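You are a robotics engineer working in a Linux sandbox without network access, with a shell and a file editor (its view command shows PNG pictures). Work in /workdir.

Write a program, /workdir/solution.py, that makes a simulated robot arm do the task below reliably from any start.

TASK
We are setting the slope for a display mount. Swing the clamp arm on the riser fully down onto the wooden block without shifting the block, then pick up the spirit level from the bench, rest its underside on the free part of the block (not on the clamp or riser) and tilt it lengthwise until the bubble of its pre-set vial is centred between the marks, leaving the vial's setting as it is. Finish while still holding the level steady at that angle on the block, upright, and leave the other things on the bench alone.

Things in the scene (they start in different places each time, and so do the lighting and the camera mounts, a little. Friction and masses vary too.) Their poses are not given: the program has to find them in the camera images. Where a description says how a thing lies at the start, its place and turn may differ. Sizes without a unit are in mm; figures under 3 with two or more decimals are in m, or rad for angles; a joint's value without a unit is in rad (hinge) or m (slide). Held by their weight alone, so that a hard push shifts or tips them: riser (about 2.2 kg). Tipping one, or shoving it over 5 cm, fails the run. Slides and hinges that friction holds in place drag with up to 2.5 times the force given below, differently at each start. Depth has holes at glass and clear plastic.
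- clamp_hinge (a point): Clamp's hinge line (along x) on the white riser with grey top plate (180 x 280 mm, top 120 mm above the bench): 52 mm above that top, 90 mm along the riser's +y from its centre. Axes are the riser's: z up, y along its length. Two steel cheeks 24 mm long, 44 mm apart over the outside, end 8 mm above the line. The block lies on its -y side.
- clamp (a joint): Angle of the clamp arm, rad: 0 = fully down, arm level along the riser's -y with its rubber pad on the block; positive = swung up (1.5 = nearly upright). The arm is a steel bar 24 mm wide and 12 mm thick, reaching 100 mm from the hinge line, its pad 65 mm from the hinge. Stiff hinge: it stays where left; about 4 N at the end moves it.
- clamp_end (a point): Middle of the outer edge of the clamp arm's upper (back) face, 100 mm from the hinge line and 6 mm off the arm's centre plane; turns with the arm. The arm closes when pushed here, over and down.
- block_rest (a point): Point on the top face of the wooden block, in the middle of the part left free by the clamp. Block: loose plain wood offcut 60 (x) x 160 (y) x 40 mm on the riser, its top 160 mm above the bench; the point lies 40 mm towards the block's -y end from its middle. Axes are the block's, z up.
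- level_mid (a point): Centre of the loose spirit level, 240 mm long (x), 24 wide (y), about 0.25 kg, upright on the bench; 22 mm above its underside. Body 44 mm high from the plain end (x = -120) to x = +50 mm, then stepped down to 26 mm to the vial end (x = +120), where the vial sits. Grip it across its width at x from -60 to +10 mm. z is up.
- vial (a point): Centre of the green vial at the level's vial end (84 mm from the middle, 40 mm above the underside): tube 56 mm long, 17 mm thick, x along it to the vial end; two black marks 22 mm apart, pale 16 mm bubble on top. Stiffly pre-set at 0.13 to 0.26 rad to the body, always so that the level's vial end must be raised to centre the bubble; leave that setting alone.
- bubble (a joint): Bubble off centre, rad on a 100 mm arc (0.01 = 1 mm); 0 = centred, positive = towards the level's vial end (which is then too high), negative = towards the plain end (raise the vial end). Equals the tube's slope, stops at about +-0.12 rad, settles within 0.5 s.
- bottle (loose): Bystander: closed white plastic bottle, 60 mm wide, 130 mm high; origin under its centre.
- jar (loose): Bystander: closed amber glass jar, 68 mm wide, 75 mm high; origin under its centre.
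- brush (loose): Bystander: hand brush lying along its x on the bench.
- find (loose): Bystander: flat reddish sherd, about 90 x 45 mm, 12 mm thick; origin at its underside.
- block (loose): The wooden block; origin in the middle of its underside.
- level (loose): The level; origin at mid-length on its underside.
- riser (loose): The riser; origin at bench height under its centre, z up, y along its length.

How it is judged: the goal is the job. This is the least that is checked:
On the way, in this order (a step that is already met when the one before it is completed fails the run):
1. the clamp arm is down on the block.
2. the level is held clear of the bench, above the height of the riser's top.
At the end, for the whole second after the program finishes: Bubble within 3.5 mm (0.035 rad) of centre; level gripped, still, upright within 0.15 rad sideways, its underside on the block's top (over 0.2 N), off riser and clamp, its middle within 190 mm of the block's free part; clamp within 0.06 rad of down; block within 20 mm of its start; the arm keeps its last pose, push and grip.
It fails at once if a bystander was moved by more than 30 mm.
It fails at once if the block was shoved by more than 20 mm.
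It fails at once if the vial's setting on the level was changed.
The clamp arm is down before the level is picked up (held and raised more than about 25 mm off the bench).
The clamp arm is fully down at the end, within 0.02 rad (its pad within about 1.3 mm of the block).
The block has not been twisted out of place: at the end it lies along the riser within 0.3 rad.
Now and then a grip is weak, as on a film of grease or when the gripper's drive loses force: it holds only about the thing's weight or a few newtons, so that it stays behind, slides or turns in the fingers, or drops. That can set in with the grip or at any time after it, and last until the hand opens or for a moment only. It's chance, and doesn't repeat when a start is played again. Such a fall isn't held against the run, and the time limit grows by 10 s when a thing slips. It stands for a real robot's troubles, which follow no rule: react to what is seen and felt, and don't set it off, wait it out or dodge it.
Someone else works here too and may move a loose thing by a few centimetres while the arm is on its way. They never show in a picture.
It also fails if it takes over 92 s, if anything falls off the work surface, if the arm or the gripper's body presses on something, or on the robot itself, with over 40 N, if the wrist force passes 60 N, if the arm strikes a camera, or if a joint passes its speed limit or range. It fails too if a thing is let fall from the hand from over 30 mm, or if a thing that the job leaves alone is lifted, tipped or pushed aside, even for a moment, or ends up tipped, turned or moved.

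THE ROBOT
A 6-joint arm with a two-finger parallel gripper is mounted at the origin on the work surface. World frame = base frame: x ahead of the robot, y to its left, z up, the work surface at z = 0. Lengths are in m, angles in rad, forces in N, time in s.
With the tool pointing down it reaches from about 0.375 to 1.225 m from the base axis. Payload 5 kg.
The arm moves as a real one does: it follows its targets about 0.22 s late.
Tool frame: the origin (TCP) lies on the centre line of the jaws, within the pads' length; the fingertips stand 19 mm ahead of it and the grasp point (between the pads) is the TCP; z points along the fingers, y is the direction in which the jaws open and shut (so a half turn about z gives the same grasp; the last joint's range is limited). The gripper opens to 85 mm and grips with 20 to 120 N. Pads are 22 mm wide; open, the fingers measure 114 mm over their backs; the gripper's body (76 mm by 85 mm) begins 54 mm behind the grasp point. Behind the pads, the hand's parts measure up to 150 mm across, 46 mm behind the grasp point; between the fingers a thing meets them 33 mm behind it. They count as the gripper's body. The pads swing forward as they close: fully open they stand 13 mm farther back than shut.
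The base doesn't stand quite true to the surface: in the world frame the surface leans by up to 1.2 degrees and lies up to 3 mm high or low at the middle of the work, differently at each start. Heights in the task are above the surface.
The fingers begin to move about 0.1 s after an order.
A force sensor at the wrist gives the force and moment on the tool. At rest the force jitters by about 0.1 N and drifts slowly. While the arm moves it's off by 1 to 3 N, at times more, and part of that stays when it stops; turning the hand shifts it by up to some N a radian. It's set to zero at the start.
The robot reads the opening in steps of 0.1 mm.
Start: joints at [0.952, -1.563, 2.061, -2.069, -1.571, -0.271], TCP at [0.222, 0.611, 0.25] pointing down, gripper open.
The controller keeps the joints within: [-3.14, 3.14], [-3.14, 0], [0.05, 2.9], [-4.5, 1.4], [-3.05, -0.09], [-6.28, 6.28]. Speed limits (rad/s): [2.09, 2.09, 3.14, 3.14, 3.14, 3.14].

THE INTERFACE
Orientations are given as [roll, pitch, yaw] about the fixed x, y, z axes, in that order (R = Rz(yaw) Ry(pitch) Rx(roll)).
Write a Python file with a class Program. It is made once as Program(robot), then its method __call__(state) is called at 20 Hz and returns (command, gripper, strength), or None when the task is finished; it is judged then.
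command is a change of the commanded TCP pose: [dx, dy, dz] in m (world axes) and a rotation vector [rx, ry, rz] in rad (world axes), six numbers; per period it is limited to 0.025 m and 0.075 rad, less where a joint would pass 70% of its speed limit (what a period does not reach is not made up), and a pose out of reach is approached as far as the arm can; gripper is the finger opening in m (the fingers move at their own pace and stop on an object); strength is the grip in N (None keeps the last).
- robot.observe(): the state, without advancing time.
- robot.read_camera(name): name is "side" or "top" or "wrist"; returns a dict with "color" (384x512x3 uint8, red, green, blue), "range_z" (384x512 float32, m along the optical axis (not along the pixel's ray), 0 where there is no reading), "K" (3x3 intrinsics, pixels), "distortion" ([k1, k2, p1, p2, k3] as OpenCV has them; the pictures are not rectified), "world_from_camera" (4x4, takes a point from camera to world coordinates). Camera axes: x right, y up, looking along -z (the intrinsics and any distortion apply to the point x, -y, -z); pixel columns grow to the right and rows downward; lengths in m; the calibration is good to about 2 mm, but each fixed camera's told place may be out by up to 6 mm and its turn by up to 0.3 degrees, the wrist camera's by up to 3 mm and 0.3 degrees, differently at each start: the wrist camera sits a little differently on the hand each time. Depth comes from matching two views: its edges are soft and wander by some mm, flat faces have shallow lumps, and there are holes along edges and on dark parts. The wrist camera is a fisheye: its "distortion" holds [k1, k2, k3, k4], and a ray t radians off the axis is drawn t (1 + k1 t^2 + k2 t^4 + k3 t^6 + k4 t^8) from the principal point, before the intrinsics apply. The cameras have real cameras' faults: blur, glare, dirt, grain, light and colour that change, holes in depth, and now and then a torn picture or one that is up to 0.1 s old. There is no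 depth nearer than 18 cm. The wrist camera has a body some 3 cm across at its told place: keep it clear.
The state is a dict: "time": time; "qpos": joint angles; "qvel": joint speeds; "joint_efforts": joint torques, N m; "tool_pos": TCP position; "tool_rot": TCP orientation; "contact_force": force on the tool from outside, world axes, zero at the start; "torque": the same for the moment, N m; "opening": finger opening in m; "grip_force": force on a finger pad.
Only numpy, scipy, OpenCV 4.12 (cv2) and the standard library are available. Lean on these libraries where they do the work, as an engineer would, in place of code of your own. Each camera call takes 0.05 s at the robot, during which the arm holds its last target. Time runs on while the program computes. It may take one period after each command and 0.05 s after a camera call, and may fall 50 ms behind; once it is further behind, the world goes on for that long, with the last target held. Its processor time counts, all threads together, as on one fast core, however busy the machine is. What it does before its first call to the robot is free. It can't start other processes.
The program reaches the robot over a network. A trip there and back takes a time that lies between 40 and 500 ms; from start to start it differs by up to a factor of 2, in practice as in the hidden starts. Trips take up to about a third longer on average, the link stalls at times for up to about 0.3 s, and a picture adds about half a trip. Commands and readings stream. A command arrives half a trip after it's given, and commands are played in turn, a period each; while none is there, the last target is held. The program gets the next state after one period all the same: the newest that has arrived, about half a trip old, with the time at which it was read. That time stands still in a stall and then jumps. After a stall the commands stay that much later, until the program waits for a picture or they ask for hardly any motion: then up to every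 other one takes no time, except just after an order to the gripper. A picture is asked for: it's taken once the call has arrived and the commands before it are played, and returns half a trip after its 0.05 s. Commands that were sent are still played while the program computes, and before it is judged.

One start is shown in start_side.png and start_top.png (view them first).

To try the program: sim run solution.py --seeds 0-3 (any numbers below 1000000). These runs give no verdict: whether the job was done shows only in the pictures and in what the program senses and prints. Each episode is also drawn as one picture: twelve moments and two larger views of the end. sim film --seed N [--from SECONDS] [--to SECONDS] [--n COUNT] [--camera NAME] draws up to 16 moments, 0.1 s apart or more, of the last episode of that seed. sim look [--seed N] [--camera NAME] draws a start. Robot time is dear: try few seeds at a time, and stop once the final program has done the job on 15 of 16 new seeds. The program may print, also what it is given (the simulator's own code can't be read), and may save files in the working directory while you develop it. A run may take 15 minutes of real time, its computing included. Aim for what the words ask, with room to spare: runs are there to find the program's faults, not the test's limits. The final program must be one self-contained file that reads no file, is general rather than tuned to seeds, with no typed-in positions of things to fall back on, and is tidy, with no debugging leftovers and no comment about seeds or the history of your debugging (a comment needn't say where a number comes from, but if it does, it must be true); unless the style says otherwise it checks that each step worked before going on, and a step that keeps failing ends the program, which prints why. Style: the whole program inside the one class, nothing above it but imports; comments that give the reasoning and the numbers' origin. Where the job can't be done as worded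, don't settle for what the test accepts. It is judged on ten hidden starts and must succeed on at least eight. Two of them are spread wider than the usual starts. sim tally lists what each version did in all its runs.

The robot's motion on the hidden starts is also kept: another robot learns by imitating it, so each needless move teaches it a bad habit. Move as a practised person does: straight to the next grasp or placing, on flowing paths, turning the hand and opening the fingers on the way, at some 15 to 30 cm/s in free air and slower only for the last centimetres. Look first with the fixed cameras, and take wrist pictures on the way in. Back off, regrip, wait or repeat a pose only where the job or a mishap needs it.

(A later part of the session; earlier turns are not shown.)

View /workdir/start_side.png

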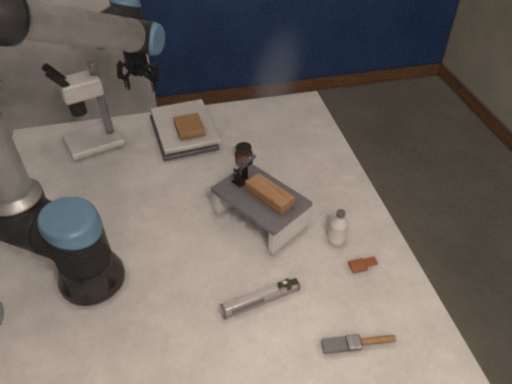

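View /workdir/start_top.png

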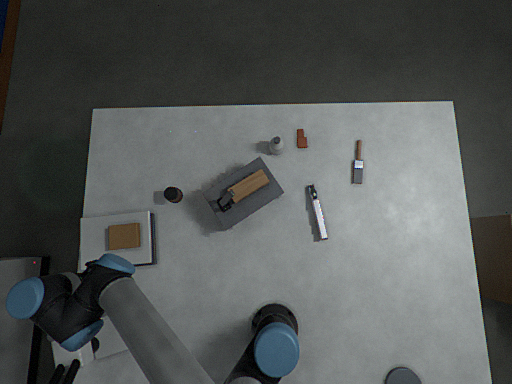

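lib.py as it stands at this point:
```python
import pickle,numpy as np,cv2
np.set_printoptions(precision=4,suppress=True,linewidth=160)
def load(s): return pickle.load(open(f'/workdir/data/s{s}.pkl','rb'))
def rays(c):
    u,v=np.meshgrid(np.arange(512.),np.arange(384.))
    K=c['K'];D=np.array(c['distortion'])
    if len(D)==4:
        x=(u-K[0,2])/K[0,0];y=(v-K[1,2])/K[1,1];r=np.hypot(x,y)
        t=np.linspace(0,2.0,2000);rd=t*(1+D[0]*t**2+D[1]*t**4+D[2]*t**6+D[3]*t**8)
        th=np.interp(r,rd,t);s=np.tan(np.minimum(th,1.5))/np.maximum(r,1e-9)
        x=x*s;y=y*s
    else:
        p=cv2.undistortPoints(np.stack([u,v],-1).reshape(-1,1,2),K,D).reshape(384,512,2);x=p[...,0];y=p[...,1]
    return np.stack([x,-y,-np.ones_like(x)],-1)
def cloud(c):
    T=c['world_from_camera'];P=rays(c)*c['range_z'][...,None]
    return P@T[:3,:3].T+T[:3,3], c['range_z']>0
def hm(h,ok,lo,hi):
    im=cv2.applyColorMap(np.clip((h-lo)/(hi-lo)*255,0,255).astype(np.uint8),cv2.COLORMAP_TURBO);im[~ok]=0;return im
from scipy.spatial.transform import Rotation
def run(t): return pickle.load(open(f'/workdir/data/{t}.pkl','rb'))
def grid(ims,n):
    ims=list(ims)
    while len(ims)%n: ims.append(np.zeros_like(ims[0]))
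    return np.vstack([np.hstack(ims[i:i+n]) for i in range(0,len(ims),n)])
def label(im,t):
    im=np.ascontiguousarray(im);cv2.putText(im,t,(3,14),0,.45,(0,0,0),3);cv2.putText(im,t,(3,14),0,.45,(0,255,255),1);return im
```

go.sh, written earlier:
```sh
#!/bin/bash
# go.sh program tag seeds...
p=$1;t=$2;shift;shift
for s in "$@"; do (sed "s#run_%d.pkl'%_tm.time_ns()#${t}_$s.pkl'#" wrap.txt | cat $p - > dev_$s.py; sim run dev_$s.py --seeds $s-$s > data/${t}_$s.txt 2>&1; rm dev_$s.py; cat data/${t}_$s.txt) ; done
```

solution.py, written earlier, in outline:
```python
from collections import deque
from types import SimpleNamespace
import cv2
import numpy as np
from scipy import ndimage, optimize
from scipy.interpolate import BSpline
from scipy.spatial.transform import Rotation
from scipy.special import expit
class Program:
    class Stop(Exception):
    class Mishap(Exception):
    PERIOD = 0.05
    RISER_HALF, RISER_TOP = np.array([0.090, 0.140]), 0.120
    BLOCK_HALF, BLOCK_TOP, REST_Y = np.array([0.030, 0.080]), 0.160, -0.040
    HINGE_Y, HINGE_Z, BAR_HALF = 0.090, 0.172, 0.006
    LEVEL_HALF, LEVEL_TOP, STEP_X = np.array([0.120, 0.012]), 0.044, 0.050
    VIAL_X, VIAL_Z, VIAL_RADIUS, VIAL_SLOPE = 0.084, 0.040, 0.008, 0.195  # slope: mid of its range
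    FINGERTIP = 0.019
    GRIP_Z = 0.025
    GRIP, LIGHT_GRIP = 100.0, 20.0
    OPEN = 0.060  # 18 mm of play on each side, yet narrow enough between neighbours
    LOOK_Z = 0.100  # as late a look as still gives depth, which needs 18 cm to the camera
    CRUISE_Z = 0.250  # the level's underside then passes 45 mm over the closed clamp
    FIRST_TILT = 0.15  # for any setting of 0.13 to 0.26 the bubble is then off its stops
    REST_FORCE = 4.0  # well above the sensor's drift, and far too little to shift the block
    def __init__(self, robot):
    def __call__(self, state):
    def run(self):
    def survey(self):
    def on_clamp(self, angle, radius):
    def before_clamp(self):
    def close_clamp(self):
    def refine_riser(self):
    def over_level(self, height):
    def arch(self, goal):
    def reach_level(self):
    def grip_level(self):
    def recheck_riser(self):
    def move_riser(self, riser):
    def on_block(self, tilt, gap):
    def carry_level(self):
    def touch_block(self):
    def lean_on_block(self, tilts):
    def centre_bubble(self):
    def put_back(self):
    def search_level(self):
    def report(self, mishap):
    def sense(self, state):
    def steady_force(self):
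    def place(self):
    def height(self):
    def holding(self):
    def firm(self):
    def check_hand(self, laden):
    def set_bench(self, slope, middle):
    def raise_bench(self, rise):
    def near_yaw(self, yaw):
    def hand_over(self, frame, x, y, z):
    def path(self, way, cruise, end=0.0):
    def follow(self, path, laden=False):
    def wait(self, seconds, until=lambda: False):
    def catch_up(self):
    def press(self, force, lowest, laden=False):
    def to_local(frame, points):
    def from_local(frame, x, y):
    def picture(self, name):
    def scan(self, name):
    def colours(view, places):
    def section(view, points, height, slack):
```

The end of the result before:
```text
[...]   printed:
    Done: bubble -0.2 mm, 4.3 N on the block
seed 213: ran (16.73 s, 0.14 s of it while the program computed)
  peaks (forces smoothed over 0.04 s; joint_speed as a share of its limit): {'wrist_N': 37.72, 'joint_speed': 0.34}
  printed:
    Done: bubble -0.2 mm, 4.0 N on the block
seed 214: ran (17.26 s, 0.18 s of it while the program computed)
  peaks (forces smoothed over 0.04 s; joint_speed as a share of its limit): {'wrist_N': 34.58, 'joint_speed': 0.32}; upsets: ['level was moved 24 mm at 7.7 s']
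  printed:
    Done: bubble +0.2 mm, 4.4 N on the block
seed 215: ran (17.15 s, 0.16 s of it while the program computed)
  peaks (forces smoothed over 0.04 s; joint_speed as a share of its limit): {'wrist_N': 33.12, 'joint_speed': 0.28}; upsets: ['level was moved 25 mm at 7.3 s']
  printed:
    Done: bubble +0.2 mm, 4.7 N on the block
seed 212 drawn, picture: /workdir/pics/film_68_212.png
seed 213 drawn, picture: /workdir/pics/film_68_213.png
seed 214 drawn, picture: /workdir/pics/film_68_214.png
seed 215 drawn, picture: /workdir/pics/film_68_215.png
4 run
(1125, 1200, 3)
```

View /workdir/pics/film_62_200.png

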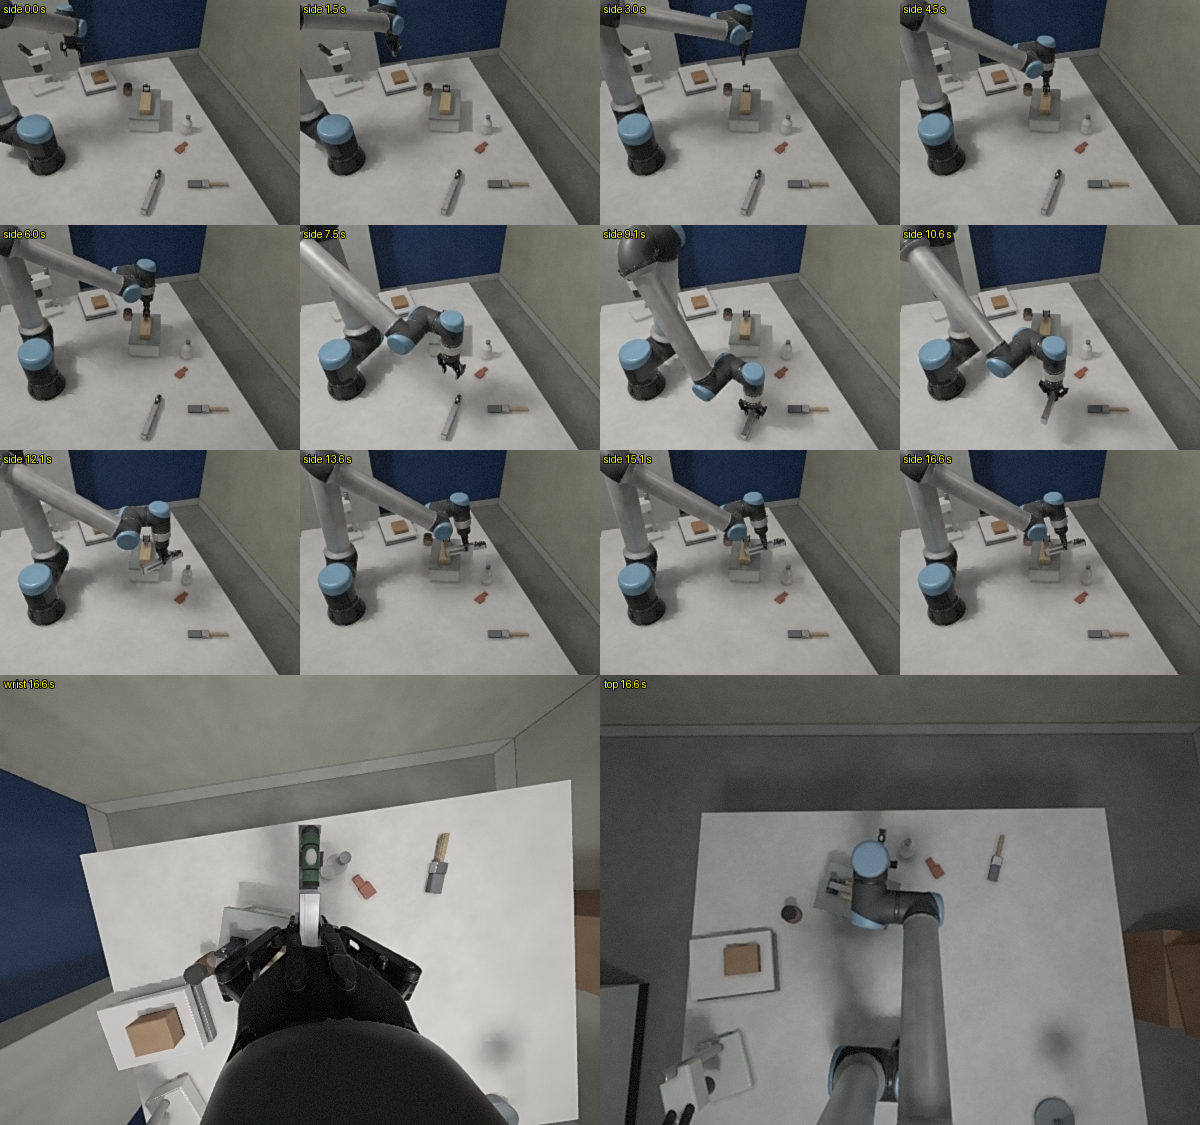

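```bash
cd /workdir; cat > fl.py <<'E'
from lib import *
import glob,sys
a,b=int(sys.argv[1]),int(sys.argv[2])
ims=[]
for s in range(a,b+1):
    f=sorted(glob.glob(f'pics/film_*_{s}.png'),key=lambda p:int(p.split('_')[1]))[-1]
    im=cv2.imread(f);A=im[:225,:300];B=im[450:675,900:]
    o=np.dstack([B[...,1],B[...,1],A[...,1]])
    ims.append(label(cv2.resize(o[40:,60:],None,fx=2,fy=2,interpolation=cv2.INTER_CUBIC),str(s)))
cv2.imwrite('pics/v.png',grid(ims,4))
E
python3 fl.py 200 215
```

View /workdir/pics/v.png

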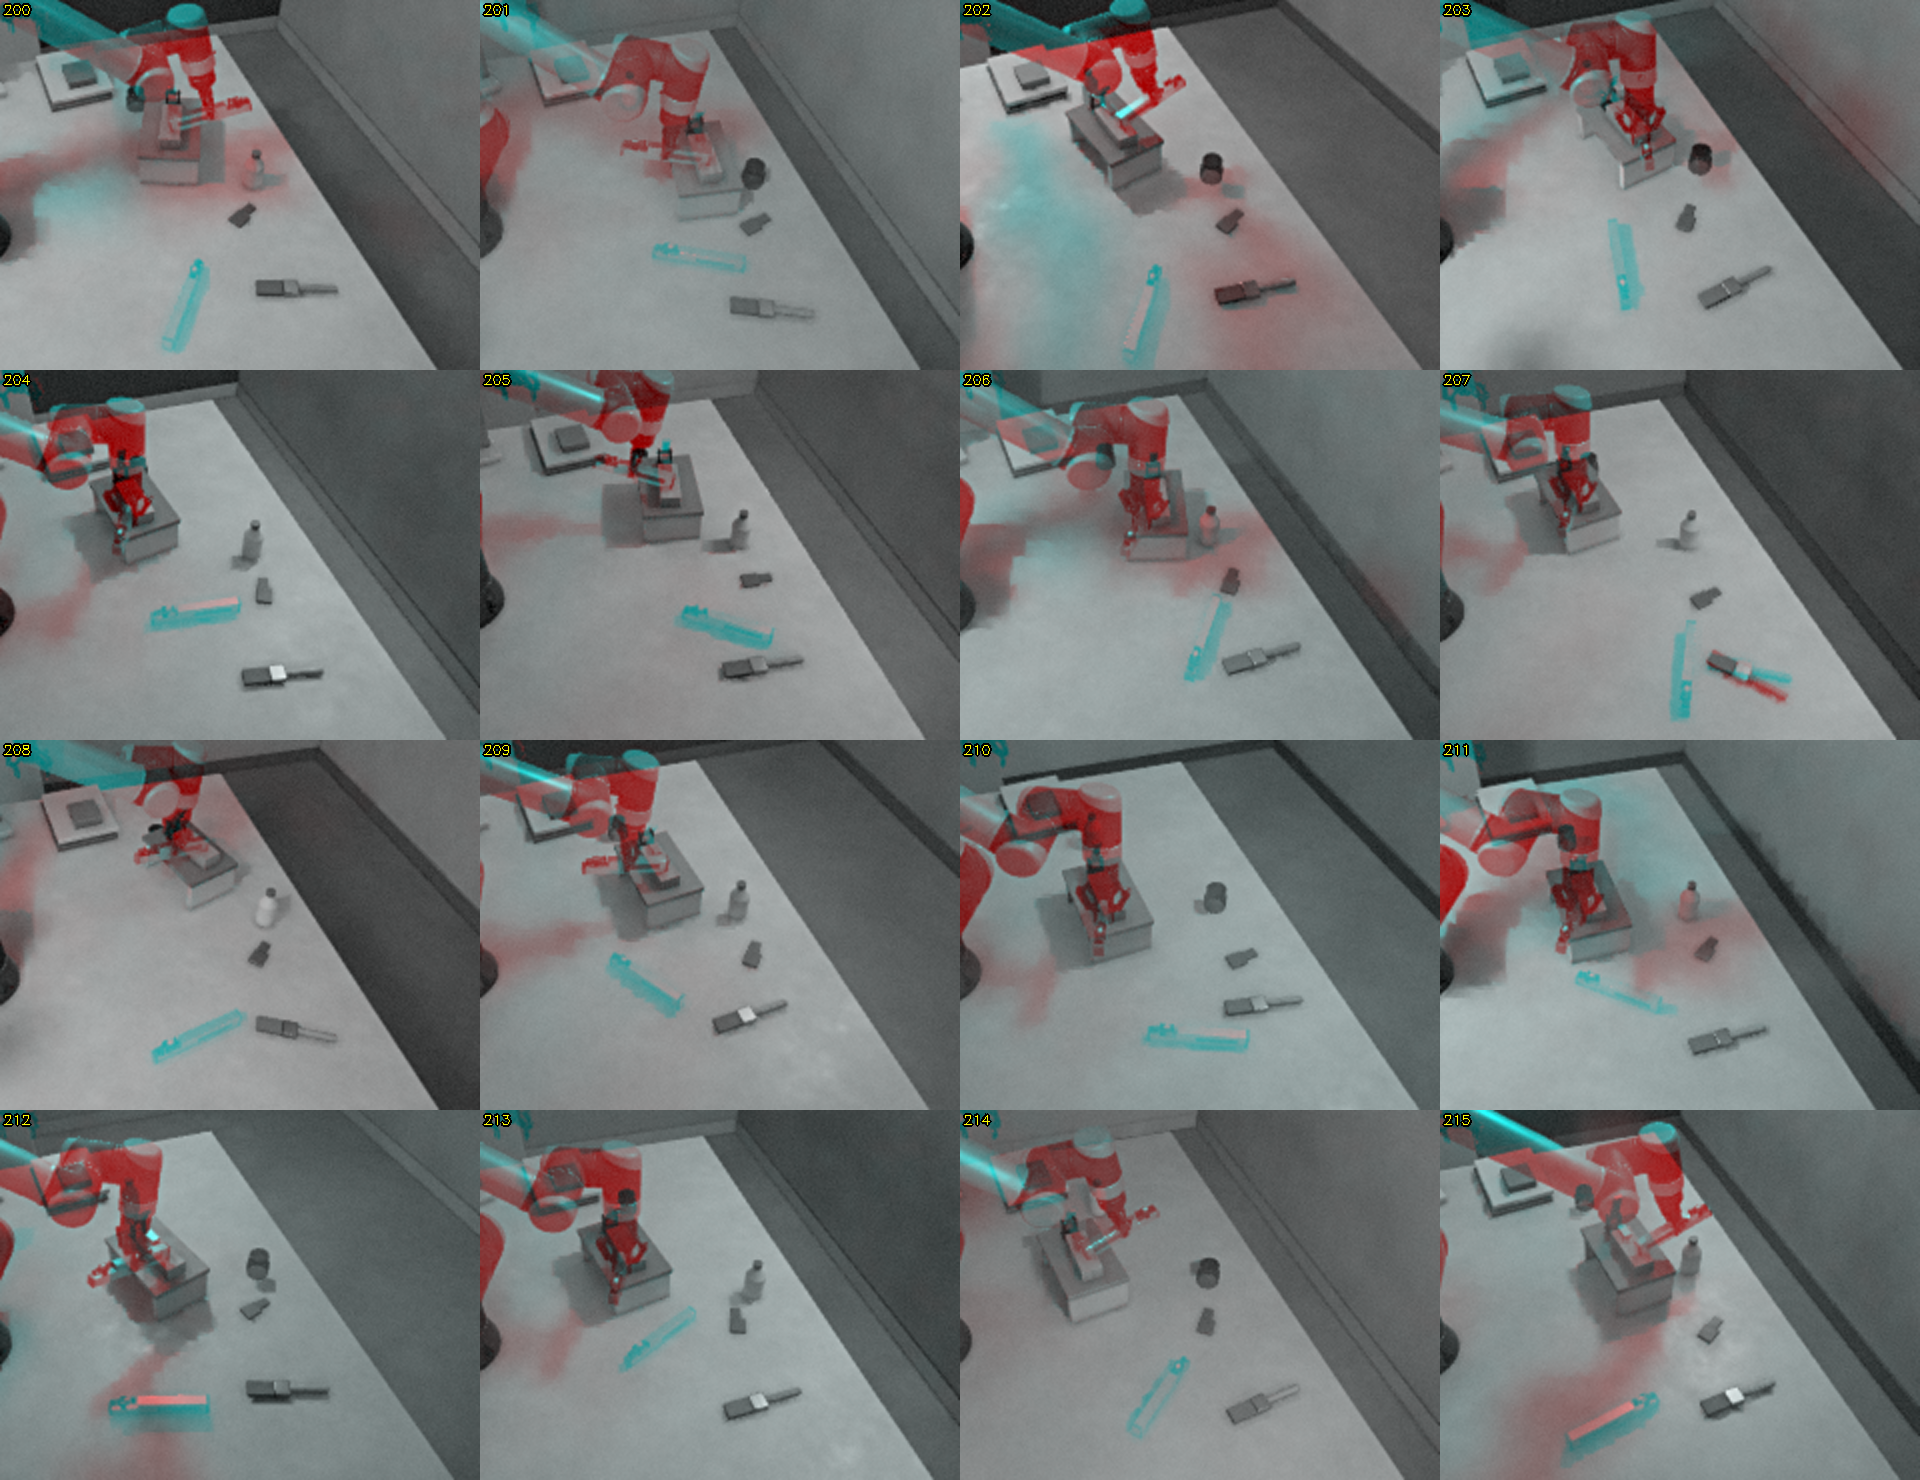

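```bash
cd /workdir; sim film --seed 207 --from 8.4 --to 11.4 --n 16 --camera wrist; ls -t pics | head -1;  sim film --seed 207 --from 8.4 --to 11.4 --n 16 --camera side; ls -t pics | head -1
```

```text
picture: /workdir/pics/part_1_207.png
part_1_207.png
picture: /workdir/pics/part_2_207.png
part_2_207.png
```

View /workdir/pics/part_1_207.png

View /workdir/pics/part_2_207.png

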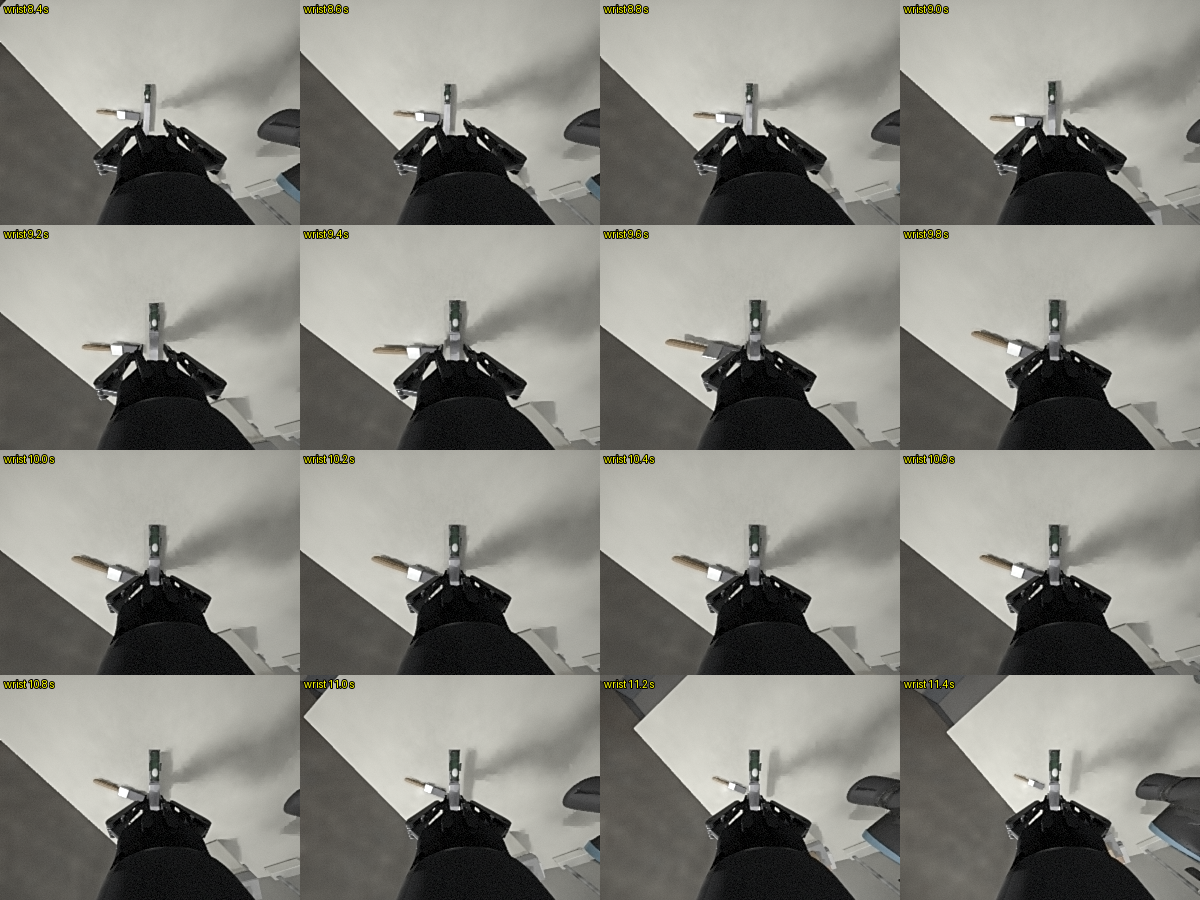

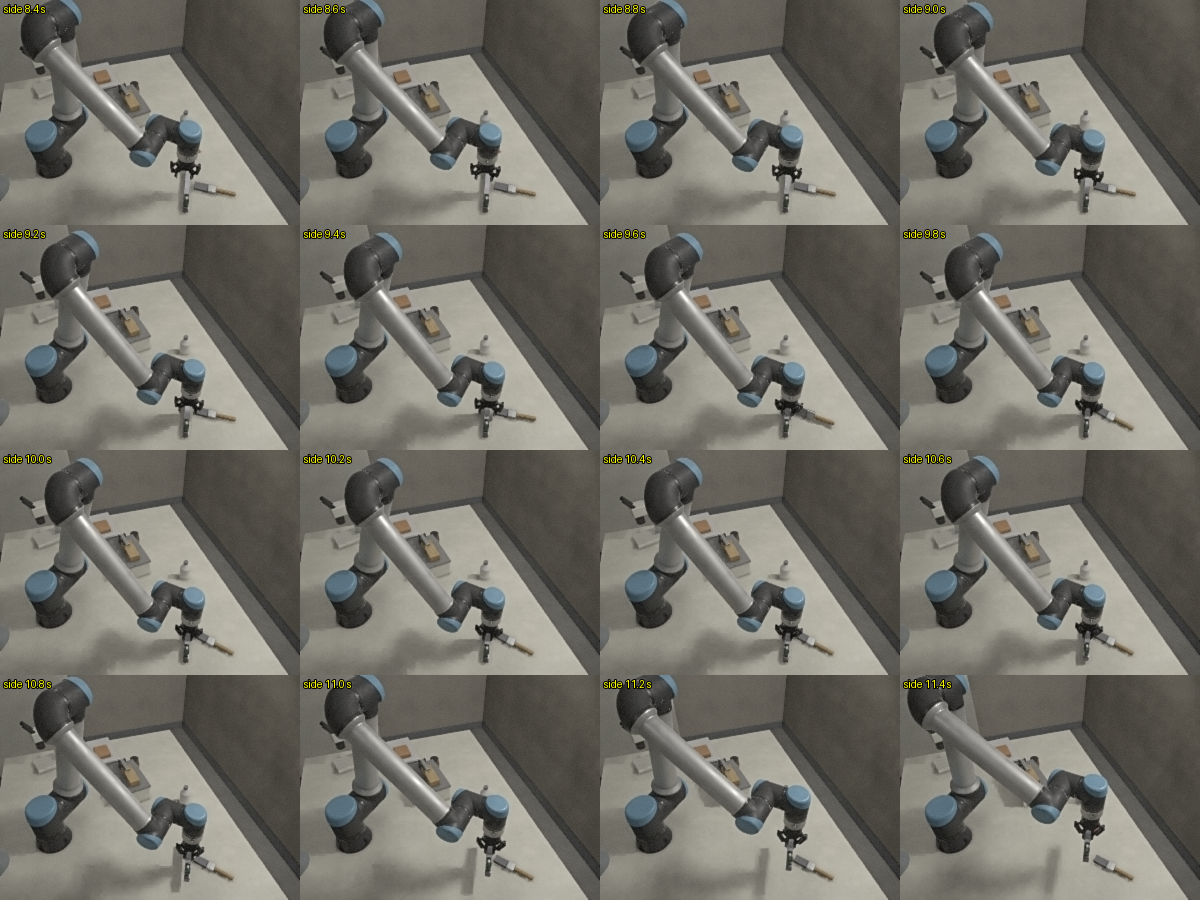

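```bash
cd /workdir; ./go.sh solution.py b 207; ls data | tr '\n' ' '; cat chk.py st.py
```

```text
seed 207: ran (17.82 s, 0.14 s of it while the program computed)
  peaks (forces smoothed over 0.04 s; joint_speed as a share of its limit): {'wrist_N': 36.53, 'joint_speed': 0.27}; upsets: ['level was moved 16 mm at 7.6 s']
  printed:
    Done: bubble -0.4 mm, 4.2 N on the block
seed 207 drawn, picture: /workdir/pics/film_71_207.png
1 run
a_0.pkl a_0.txt b_0.pkl b_0.txt b_1.pkl b_1.txt b_10.pkl b_10.txt b_11.pkl b_11.txt b_2.pkl b_2.txt b_207.pkl b_207.txt b_3.pkl b_3.txt b_4.pkl b_4.txt b_5.pkl b_5.txt b_6.pkl b_6.txt b_7.pkl b_7.txt b_8.pkl b_8.txt b_9.pkl b_9.txt c_6.pkl c_6.txt c_7.pkl c_7.txt c_9.pkl c_9.txt d_100.pkl d_100.txt d_101.pkl d_101.txt d_102.pkl d_102.txt d_103.pkl d_103.txt d_104.pkl d_104.txt d_105.pkl d_105.txt d_106.pkl d_106.txt d_107.pkl d_107.txt d_108.pkl d_108.txt d_109.pkl d_109.txt d_110.pkl d_110.txt d_111.pkl d_111.txt e_104.pkl e_104.txt e_105.pkl e_105.txt e_107.pkl e_107.txt e_109.pkl e_109.txt f1.pkl f1.txt f2.pkl f2.txt f3.pkl f3.txt final_200-203.txt final_204-207.txt final_208-211.txt final_212-215.txt h_clamp.pkl h_clamp.txt h_flag.pkl h_flag.txt h_turn.pkl h_turn.txt s0.pkl s1.pkl s10.pkl s11.pkl s2.pkl s3.pkl s4.pkl s5.pkl s6.pkl s7.pkl s8.pkl s9.pkl from lib import *
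import solution,sys
class R:
    def read_camera(s,n): return s.c
    def observe(s): return s.st
r=R()
for t in sys.argv[1:]:
    L=run(t);A=L['attrs'];P=solution.Program(r);P.lean=A['lean'];P.origin=A['origin'];o=[]
    for r.c,r.st in [(c,st) for n,c,st in L['pics'] if n=='top'][:2]:
        v=P.scan('top');P.riser=P.find_riser(v,A['riser']);o.append((P.riser,None if P.riser is None else P.find_block(v,P.riser),P.riser is not None and P.clamp_angle(v,-1)))
    d=lambda i:None if o[1][i] is None else ((o[1][i]-o[0][i])*[1e3,1e3,1]).round(2)
    print(t,'riser',d(0),'block',d(1),'clamp %.2f -> %.2f'%(o[0][2],o[1][2]))
from lib import *
import sys
L=run(sys.argv[1]);a,b=float(sys.argv[2]),float(sys.argv[3]);k=int(sys.argv[4]) if len(sys.argv)>4 else 1
for i,(st,pose,sent,out) in enumerate(L['steps']):
    Rt=Rotation.from_euler('xyz',st['tool_rot']).as_matrix()
    if a<st['time']<b and i%k==0: print('%.2f'%st['time'],(pose[:3]*1000).round(1),pose[3:5].round(3),((st['tool_pos']-sent)*1000).round(1),st['contact_force'].round(1),(Rt.T@st['torque']).round(2),round(st['opening'],4),round(st['grip_force'],1))
```

```bash
cd /workdir; cat > nb.py <<'E'
from lib import *
import solution,sys
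class R:
    def read_camera(s,n): return s.c
    def observe(s): return s.st
r=R();ims=[]
for t in sys.argv[1:]:
    L=run(t);A=L['attrs'];P=solution.Program(r);P.lean=A['lean'];P.origin=A['origin'];P.level=A['level']
    W=[(c,st) for n,c,st in L['pics'] if n=='wrist']
    r.c,r.st=W[1];v=P.scan('wrist');loc=P.to_local(P.level,v.points)
    k=(abs(loc)<[.15,.15]).all(1);im=np.zeros((300,300));ok=np.zeros((300,300),bool)
    ij=((.15-loc[k])*1000).astype(int).clip(0,299);o=np.argsort(v.points[k,2]);im[ij[o,0],ij[o,1]]=v.points[k,2][o];ok[ij[:,0],ij[:,1]]=1
    im=cv2.dilate(im,np.ones((2,2)));ok=cv2.dilate(ok.astype(np.uint8),np.ones((2,2)))>0
    h=hm(im,ok,0,.05)
    for y in(-.012,.012,-.038,.038): cv2.line(h,(int(150-y*1000),139),(int(150-y*1000),161),(255,255,255),1)
    ims.append(label(cv2.resize(h,None,fx=1.6,fy=1.6,interpolation=0),t+' z=%.3f'%(r.st['tool_pos'][2])))
    ims.append(cv2.resize(r.c['color'][80:320,136:376,::-1],(480,480)))
cv2.imwrite('pics/v.png',grid(ims,4))
E
python3 nb.py b_207 b_5 d_100 d_101 d_102 d_103; python3 st.py b_207 7.6 10.6 1
```

View /workdir/pics/v.png

```text
7.61 [ 586.9 -307.3  193.3] [-1.852  0.   ] [-18.5 105.5  42.6] [-3.7  1.2  0.8] [-0.02  0.01 -0.05] 0.06 0.0
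7.66 [ 589.1 -318.5  183.7] [-1.891  0.   ] [-17.8 102.5  48.8] [-3.2  1.2  0.1] [-0.05 -0.01 -0.05] 0.06 0.0
7.71 [ 591.  -328.6  172.9] [-1.925  0.   ] [-17.   98.5  55.7] [-4.5  0.8 -0.5] [-0.04  0.01 -0.04] 0.06 0.0
7.76 [ 592.7 -337.1  161. ] [-1.955  0.   ] [-15.8  93.1  63.2] [-5.5  1.4  0.2] [-0.03  0.01 -0.04] 0.06 0.0
7.81 [ 593.9 -343.5  149. ] [-1.976  0.   ] [-14.3  85.8  69.9] [-1.8  1.6  0.8] [-0.02  0.02 -0.06] 0.06 0.0
7.86 [ 594.7 -347.9  137.8] [-1.991  0.   ] [-12.5  76.8  75.2] [-1.9  1.2  1.9] [-0.02  0.03 -0.05] 0.06 0.0
7.91 [ 595.3 -350.6  127.5] [-2.001  0.   ] [-10.5  66.7  78.6] [-3.2  0.6  1.2] [-0.01  0.04 -0.04] 0.06 0.0
7.96 [ 595.6 -352.3  118.5] [-2.007  0.   ] [-8.4 56.  79.8] [-2.5  0.7  1.1] [-0.    0.04 -0.04] 0.06 0.0
8.01 [ 595.7 -353.1  110.9] [-2.01  0.  ] [-6.4 45.3 78.5] [-4.4 -0.7  1. ] [ 0.    0.05 -0.05] 0.06 0.0
8.06 [ 595.8 -353.5  104.8] [-2.011  0.   ] [-4.6 35.2 74.7] [-3.9  1.3  2.6] [ 0.02  0.1  -0.05] 0.06 0.0
8.11 [ 595.8 -353.6  100. ] [-2.011  0.   ] [-3.1 26.3 68.9] [-3.2  1.3  0.2] [ 0.03  0.1  -0.04] 0.06 0.0
8.16 [ 599.5 -355.5   96.7] [-2.019  0.   ] [-5.6 20.8 61.3] [-2.3  1.4  2.5] [ 0.03  0.1  -0.04] 0.06 0.0
8.43 [ 603.5 -357.6   91.6] [-2.028  0.   ] [-7.7  5.9 18.8] [-2.2  1.6 -1.7] [-0.02  0.02 -0.05] 0.06 0.0
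8.48 [ 606.9 -359.4   85.3] [-2.036  0.   ] [-11.    7.1  21.2] [-2.5  1.8 -0.6] [-0.03 -0.   -0.04] 0.06 0.0
8.53 [ 609.5 -360.8   78.7] [-2.042  0.   ] [-13.5   8.   25.4] [-3.1  1.6 -1.1] [-0.03 -0.02 -0.04] 0.06 0.0
8.58 [ 611.5 -361.9   71.7] [-2.046  0.   ] [-15.3   8.8  30.9] [-3.7  2.2 -0.5] [-0.09 -0.01 -0.05] 0.06 0.0
8.63 [ 613.  -362.7   64.6] [-2.049  0.   ] [-16.1   9.2  36.6] [-3.4  2.5  0.4] [-0.13 -0.   -0.05] 0.06 0.0
8.68 [ 614.1 -363.3   57.4] [-2.052  0.   ] [-15.6   8.8  41.9] [-3.2  1.2  0.5] [-0.11 -0.01 -0.07] 0.06 0.0
8.73 [ 614.9 -363.7   50.1] [-2.054  0.   ] [-14.1   8.   46.1] [-3.2  0.3  1. ] [-0.08 -0.02 -0.03] 0.06 0.0
8.78 [ 615.5 -364.    42.8] [-2.055  0.   ] [-12.1   6.8  49.2] [-3.2  0.4  0.2] [-0.05 -0.01 -0.05] 0.06 0.0
8.83 [ 615.8 -364.1   36.4] [-2.056  0.   ] [-9.8  5.6 50.6] [-2.9  1.   1. ] [-0.02 -0.02 -0.04] 0.06 0.0
8.88 [ 615.9 -364.2   31.4] [-2.056  0.   ] [-7.5  4.4 49.9] [-3.3 -0.1  2.2] [-0.03 -0.02 -0.04] 0.06 0.0
8.93 [ 616.  -364.2   27.9] [-2.056  0.   ] [-5.6  3.3 47.2] [-2.8  1.3  1.3] [-0.01 -0.01 -0.04] 0.06 0.0
8.98 [ 616.  -364.2   25.7] [-2.056  0.   ] [-4.   2.4 42.6] [-1.2  0.9 -0.1] [ 0.   -0.01 -0.04] 0.06 0.0
9.03 [ 616.  -364.2   25. ] [-2.056  0.   ] [-2.7  1.6 36.5] [-1.9  1.5  0.5] [ 0.   -0.   -0.05] 0.06 0.0
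9.08 [ 616.  -364.2   25. ] [-2.056  0.   ] [-1.8  1.1 29.7] [-2.2  2.6 -0.9] [-0.01 -0.01 -0.02] 0.06 0.0
9.13 [ 616.  -364.2   25. ] [-2.056  0.   ] [-1.1  0.7 23.2] [-2.8  1.6  0.1] [-0.02 -0.   -0.04] 0.06 0.0
9.18 [ 616.  -364.2   25. ] [-2.056  0.   ] [-0.7  0.4 17.4] [-3.6  2.7 -0. ] [-0.01 -0.01 -0.04] 0.06 0.0
9.23 [ 616.  -364.2   25. ] [-2.056  0.   ] [-0.5  0.3 12.2] [-3.4  2.  -0.7] [-0.03 -0.01 -0.03] 0.06 0.0
9.52 [ 616.  -364.2   25. ] [-2.056  0.   ] [ 0.7 -0.8  1.8] [-2.6  1.1  1.8] [ 0.16  0.05 -0.03] 0.0457 0.5
9.57 [ 616.  -364.2   25. ] [-2.056  0.   ] [ 0.2 -0.3  1. ] [-2.6  1.8 -0.6] [-0.07 -0.03 -0.04] 0.0381 0.1
9.62 [ 616.  -364.2   25. ] [-2.056  0.   ] [ 0.  -0.   0.4] [-3.1  1.5 -0. ] [-0.03 -0.02 -0.05] 0.0305 0.0
9.67 [ 616.  -364.2   25. ] [-2.056  0.   ] [0.  0.  0.3] [-6.   4.4  9.4] [-0.89 -0.21 -0.27] 0.0238 23.6
9.72 [ 616.  -364.2   25. ] [-2.056  0.   ] [ 0.1 -0.1  0.3] [-3.5  2.2  5.3] [-0.22 -0.06 -0.05] 0.0238 22.5
9.77 [ 616.  -364.2   26.6] [-2.056  0.   ] [ 0.1 -0.1 -1.3] [-4.2  2.4  5. ] [-0.44 -0.08 -0.07] 0.0238 22.4
10.04 [ 616.  -364.2   28.2] [-2.056  0.   ] [ 0.2 -0.3 -2.7] [-3.8  2.5  7. ] [-0.37 -0.11 -0.04] 0.023 99.8
10.09 [ 616.  -364.2   31.6] [-2.056  0.   ] [ 0.2 -0.3 -6.2] [-3.7  2.4  6.8] [-0.35 -0.11 -0.05] 0.023 99.8
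10.10 [ 616.  -364.2   36.8] [-2.056  0.   ] [  0.1  -0.2 -11.4] [-3.7  2.5  7. ] [-0.38 -0.12 -0.05] 0.023 99.8
10.19 [ 616.  -364.2   43.4] [-2.056  0.   ] [ -0.   -0.3 -18. ] [-3.   2.2  5.7] [-0.17 -0.1  -0.04] 0.023 99.8
10.24 [ 616.  -364.2   51.5] [-2.056  0.   ] [ -0.2  -0.2 -26. ] [-2.7  1.2 -1.8] [ 0.1   0.01 -0.04] 0.023 99.3
10.29 [ 616.  -364.2   61.1] [-2.056  0.   ] [ -0.7   0.1 -35.3] [-3.3  2.1 -3.5] [-0.07 -0.   -0.04] 0.023 99.1
10.34 [ 616.  -364.2   72.1] [-2.056  0.   ] [ -0.9   0.2 -45.6] [-3.   1.6 -3.9] [-0.03  0.02 -0.05] 0.023 99.1
10.39 [ 616.  -364.2   84.4] [-2.056  0.   ] [ -1.2   0.3 -56.3] [-2.9  1.6 -4.1] [-0.04  0.02 -0.04] 0.023 99.1
10.44 [ 616.  -364.2   96.8] [-2.056  0.   ] [ -1.4   0.3 -65.9] [-3.   2.  -4.3] [-0.06  0.01 -0.05] 0.023 99.1
10.49 [ 616.  -364.2  109.2] [-2.056  0.   ] [ -1.6   0.3 -74.3] [-2.8  0.2 -4. ] [-0.04  0.01 -0.03] 0.023 99.1
10.54 [ 616.  -364.2  121.5] [-2.056  0.   ] [ -1.7   0.3 -81.4] [-3.5  0.3 -4.3] [-0.04  0.02 -0.06] 0.023 99.1
10.59 [ 616.  -364.2  133.9] [-2.056  0.   ] [ -1.7   0.3 -87. ] [-2.9  0.4 -3.7] [-0.05  0.02 -0.04] 0.023 99.1
```

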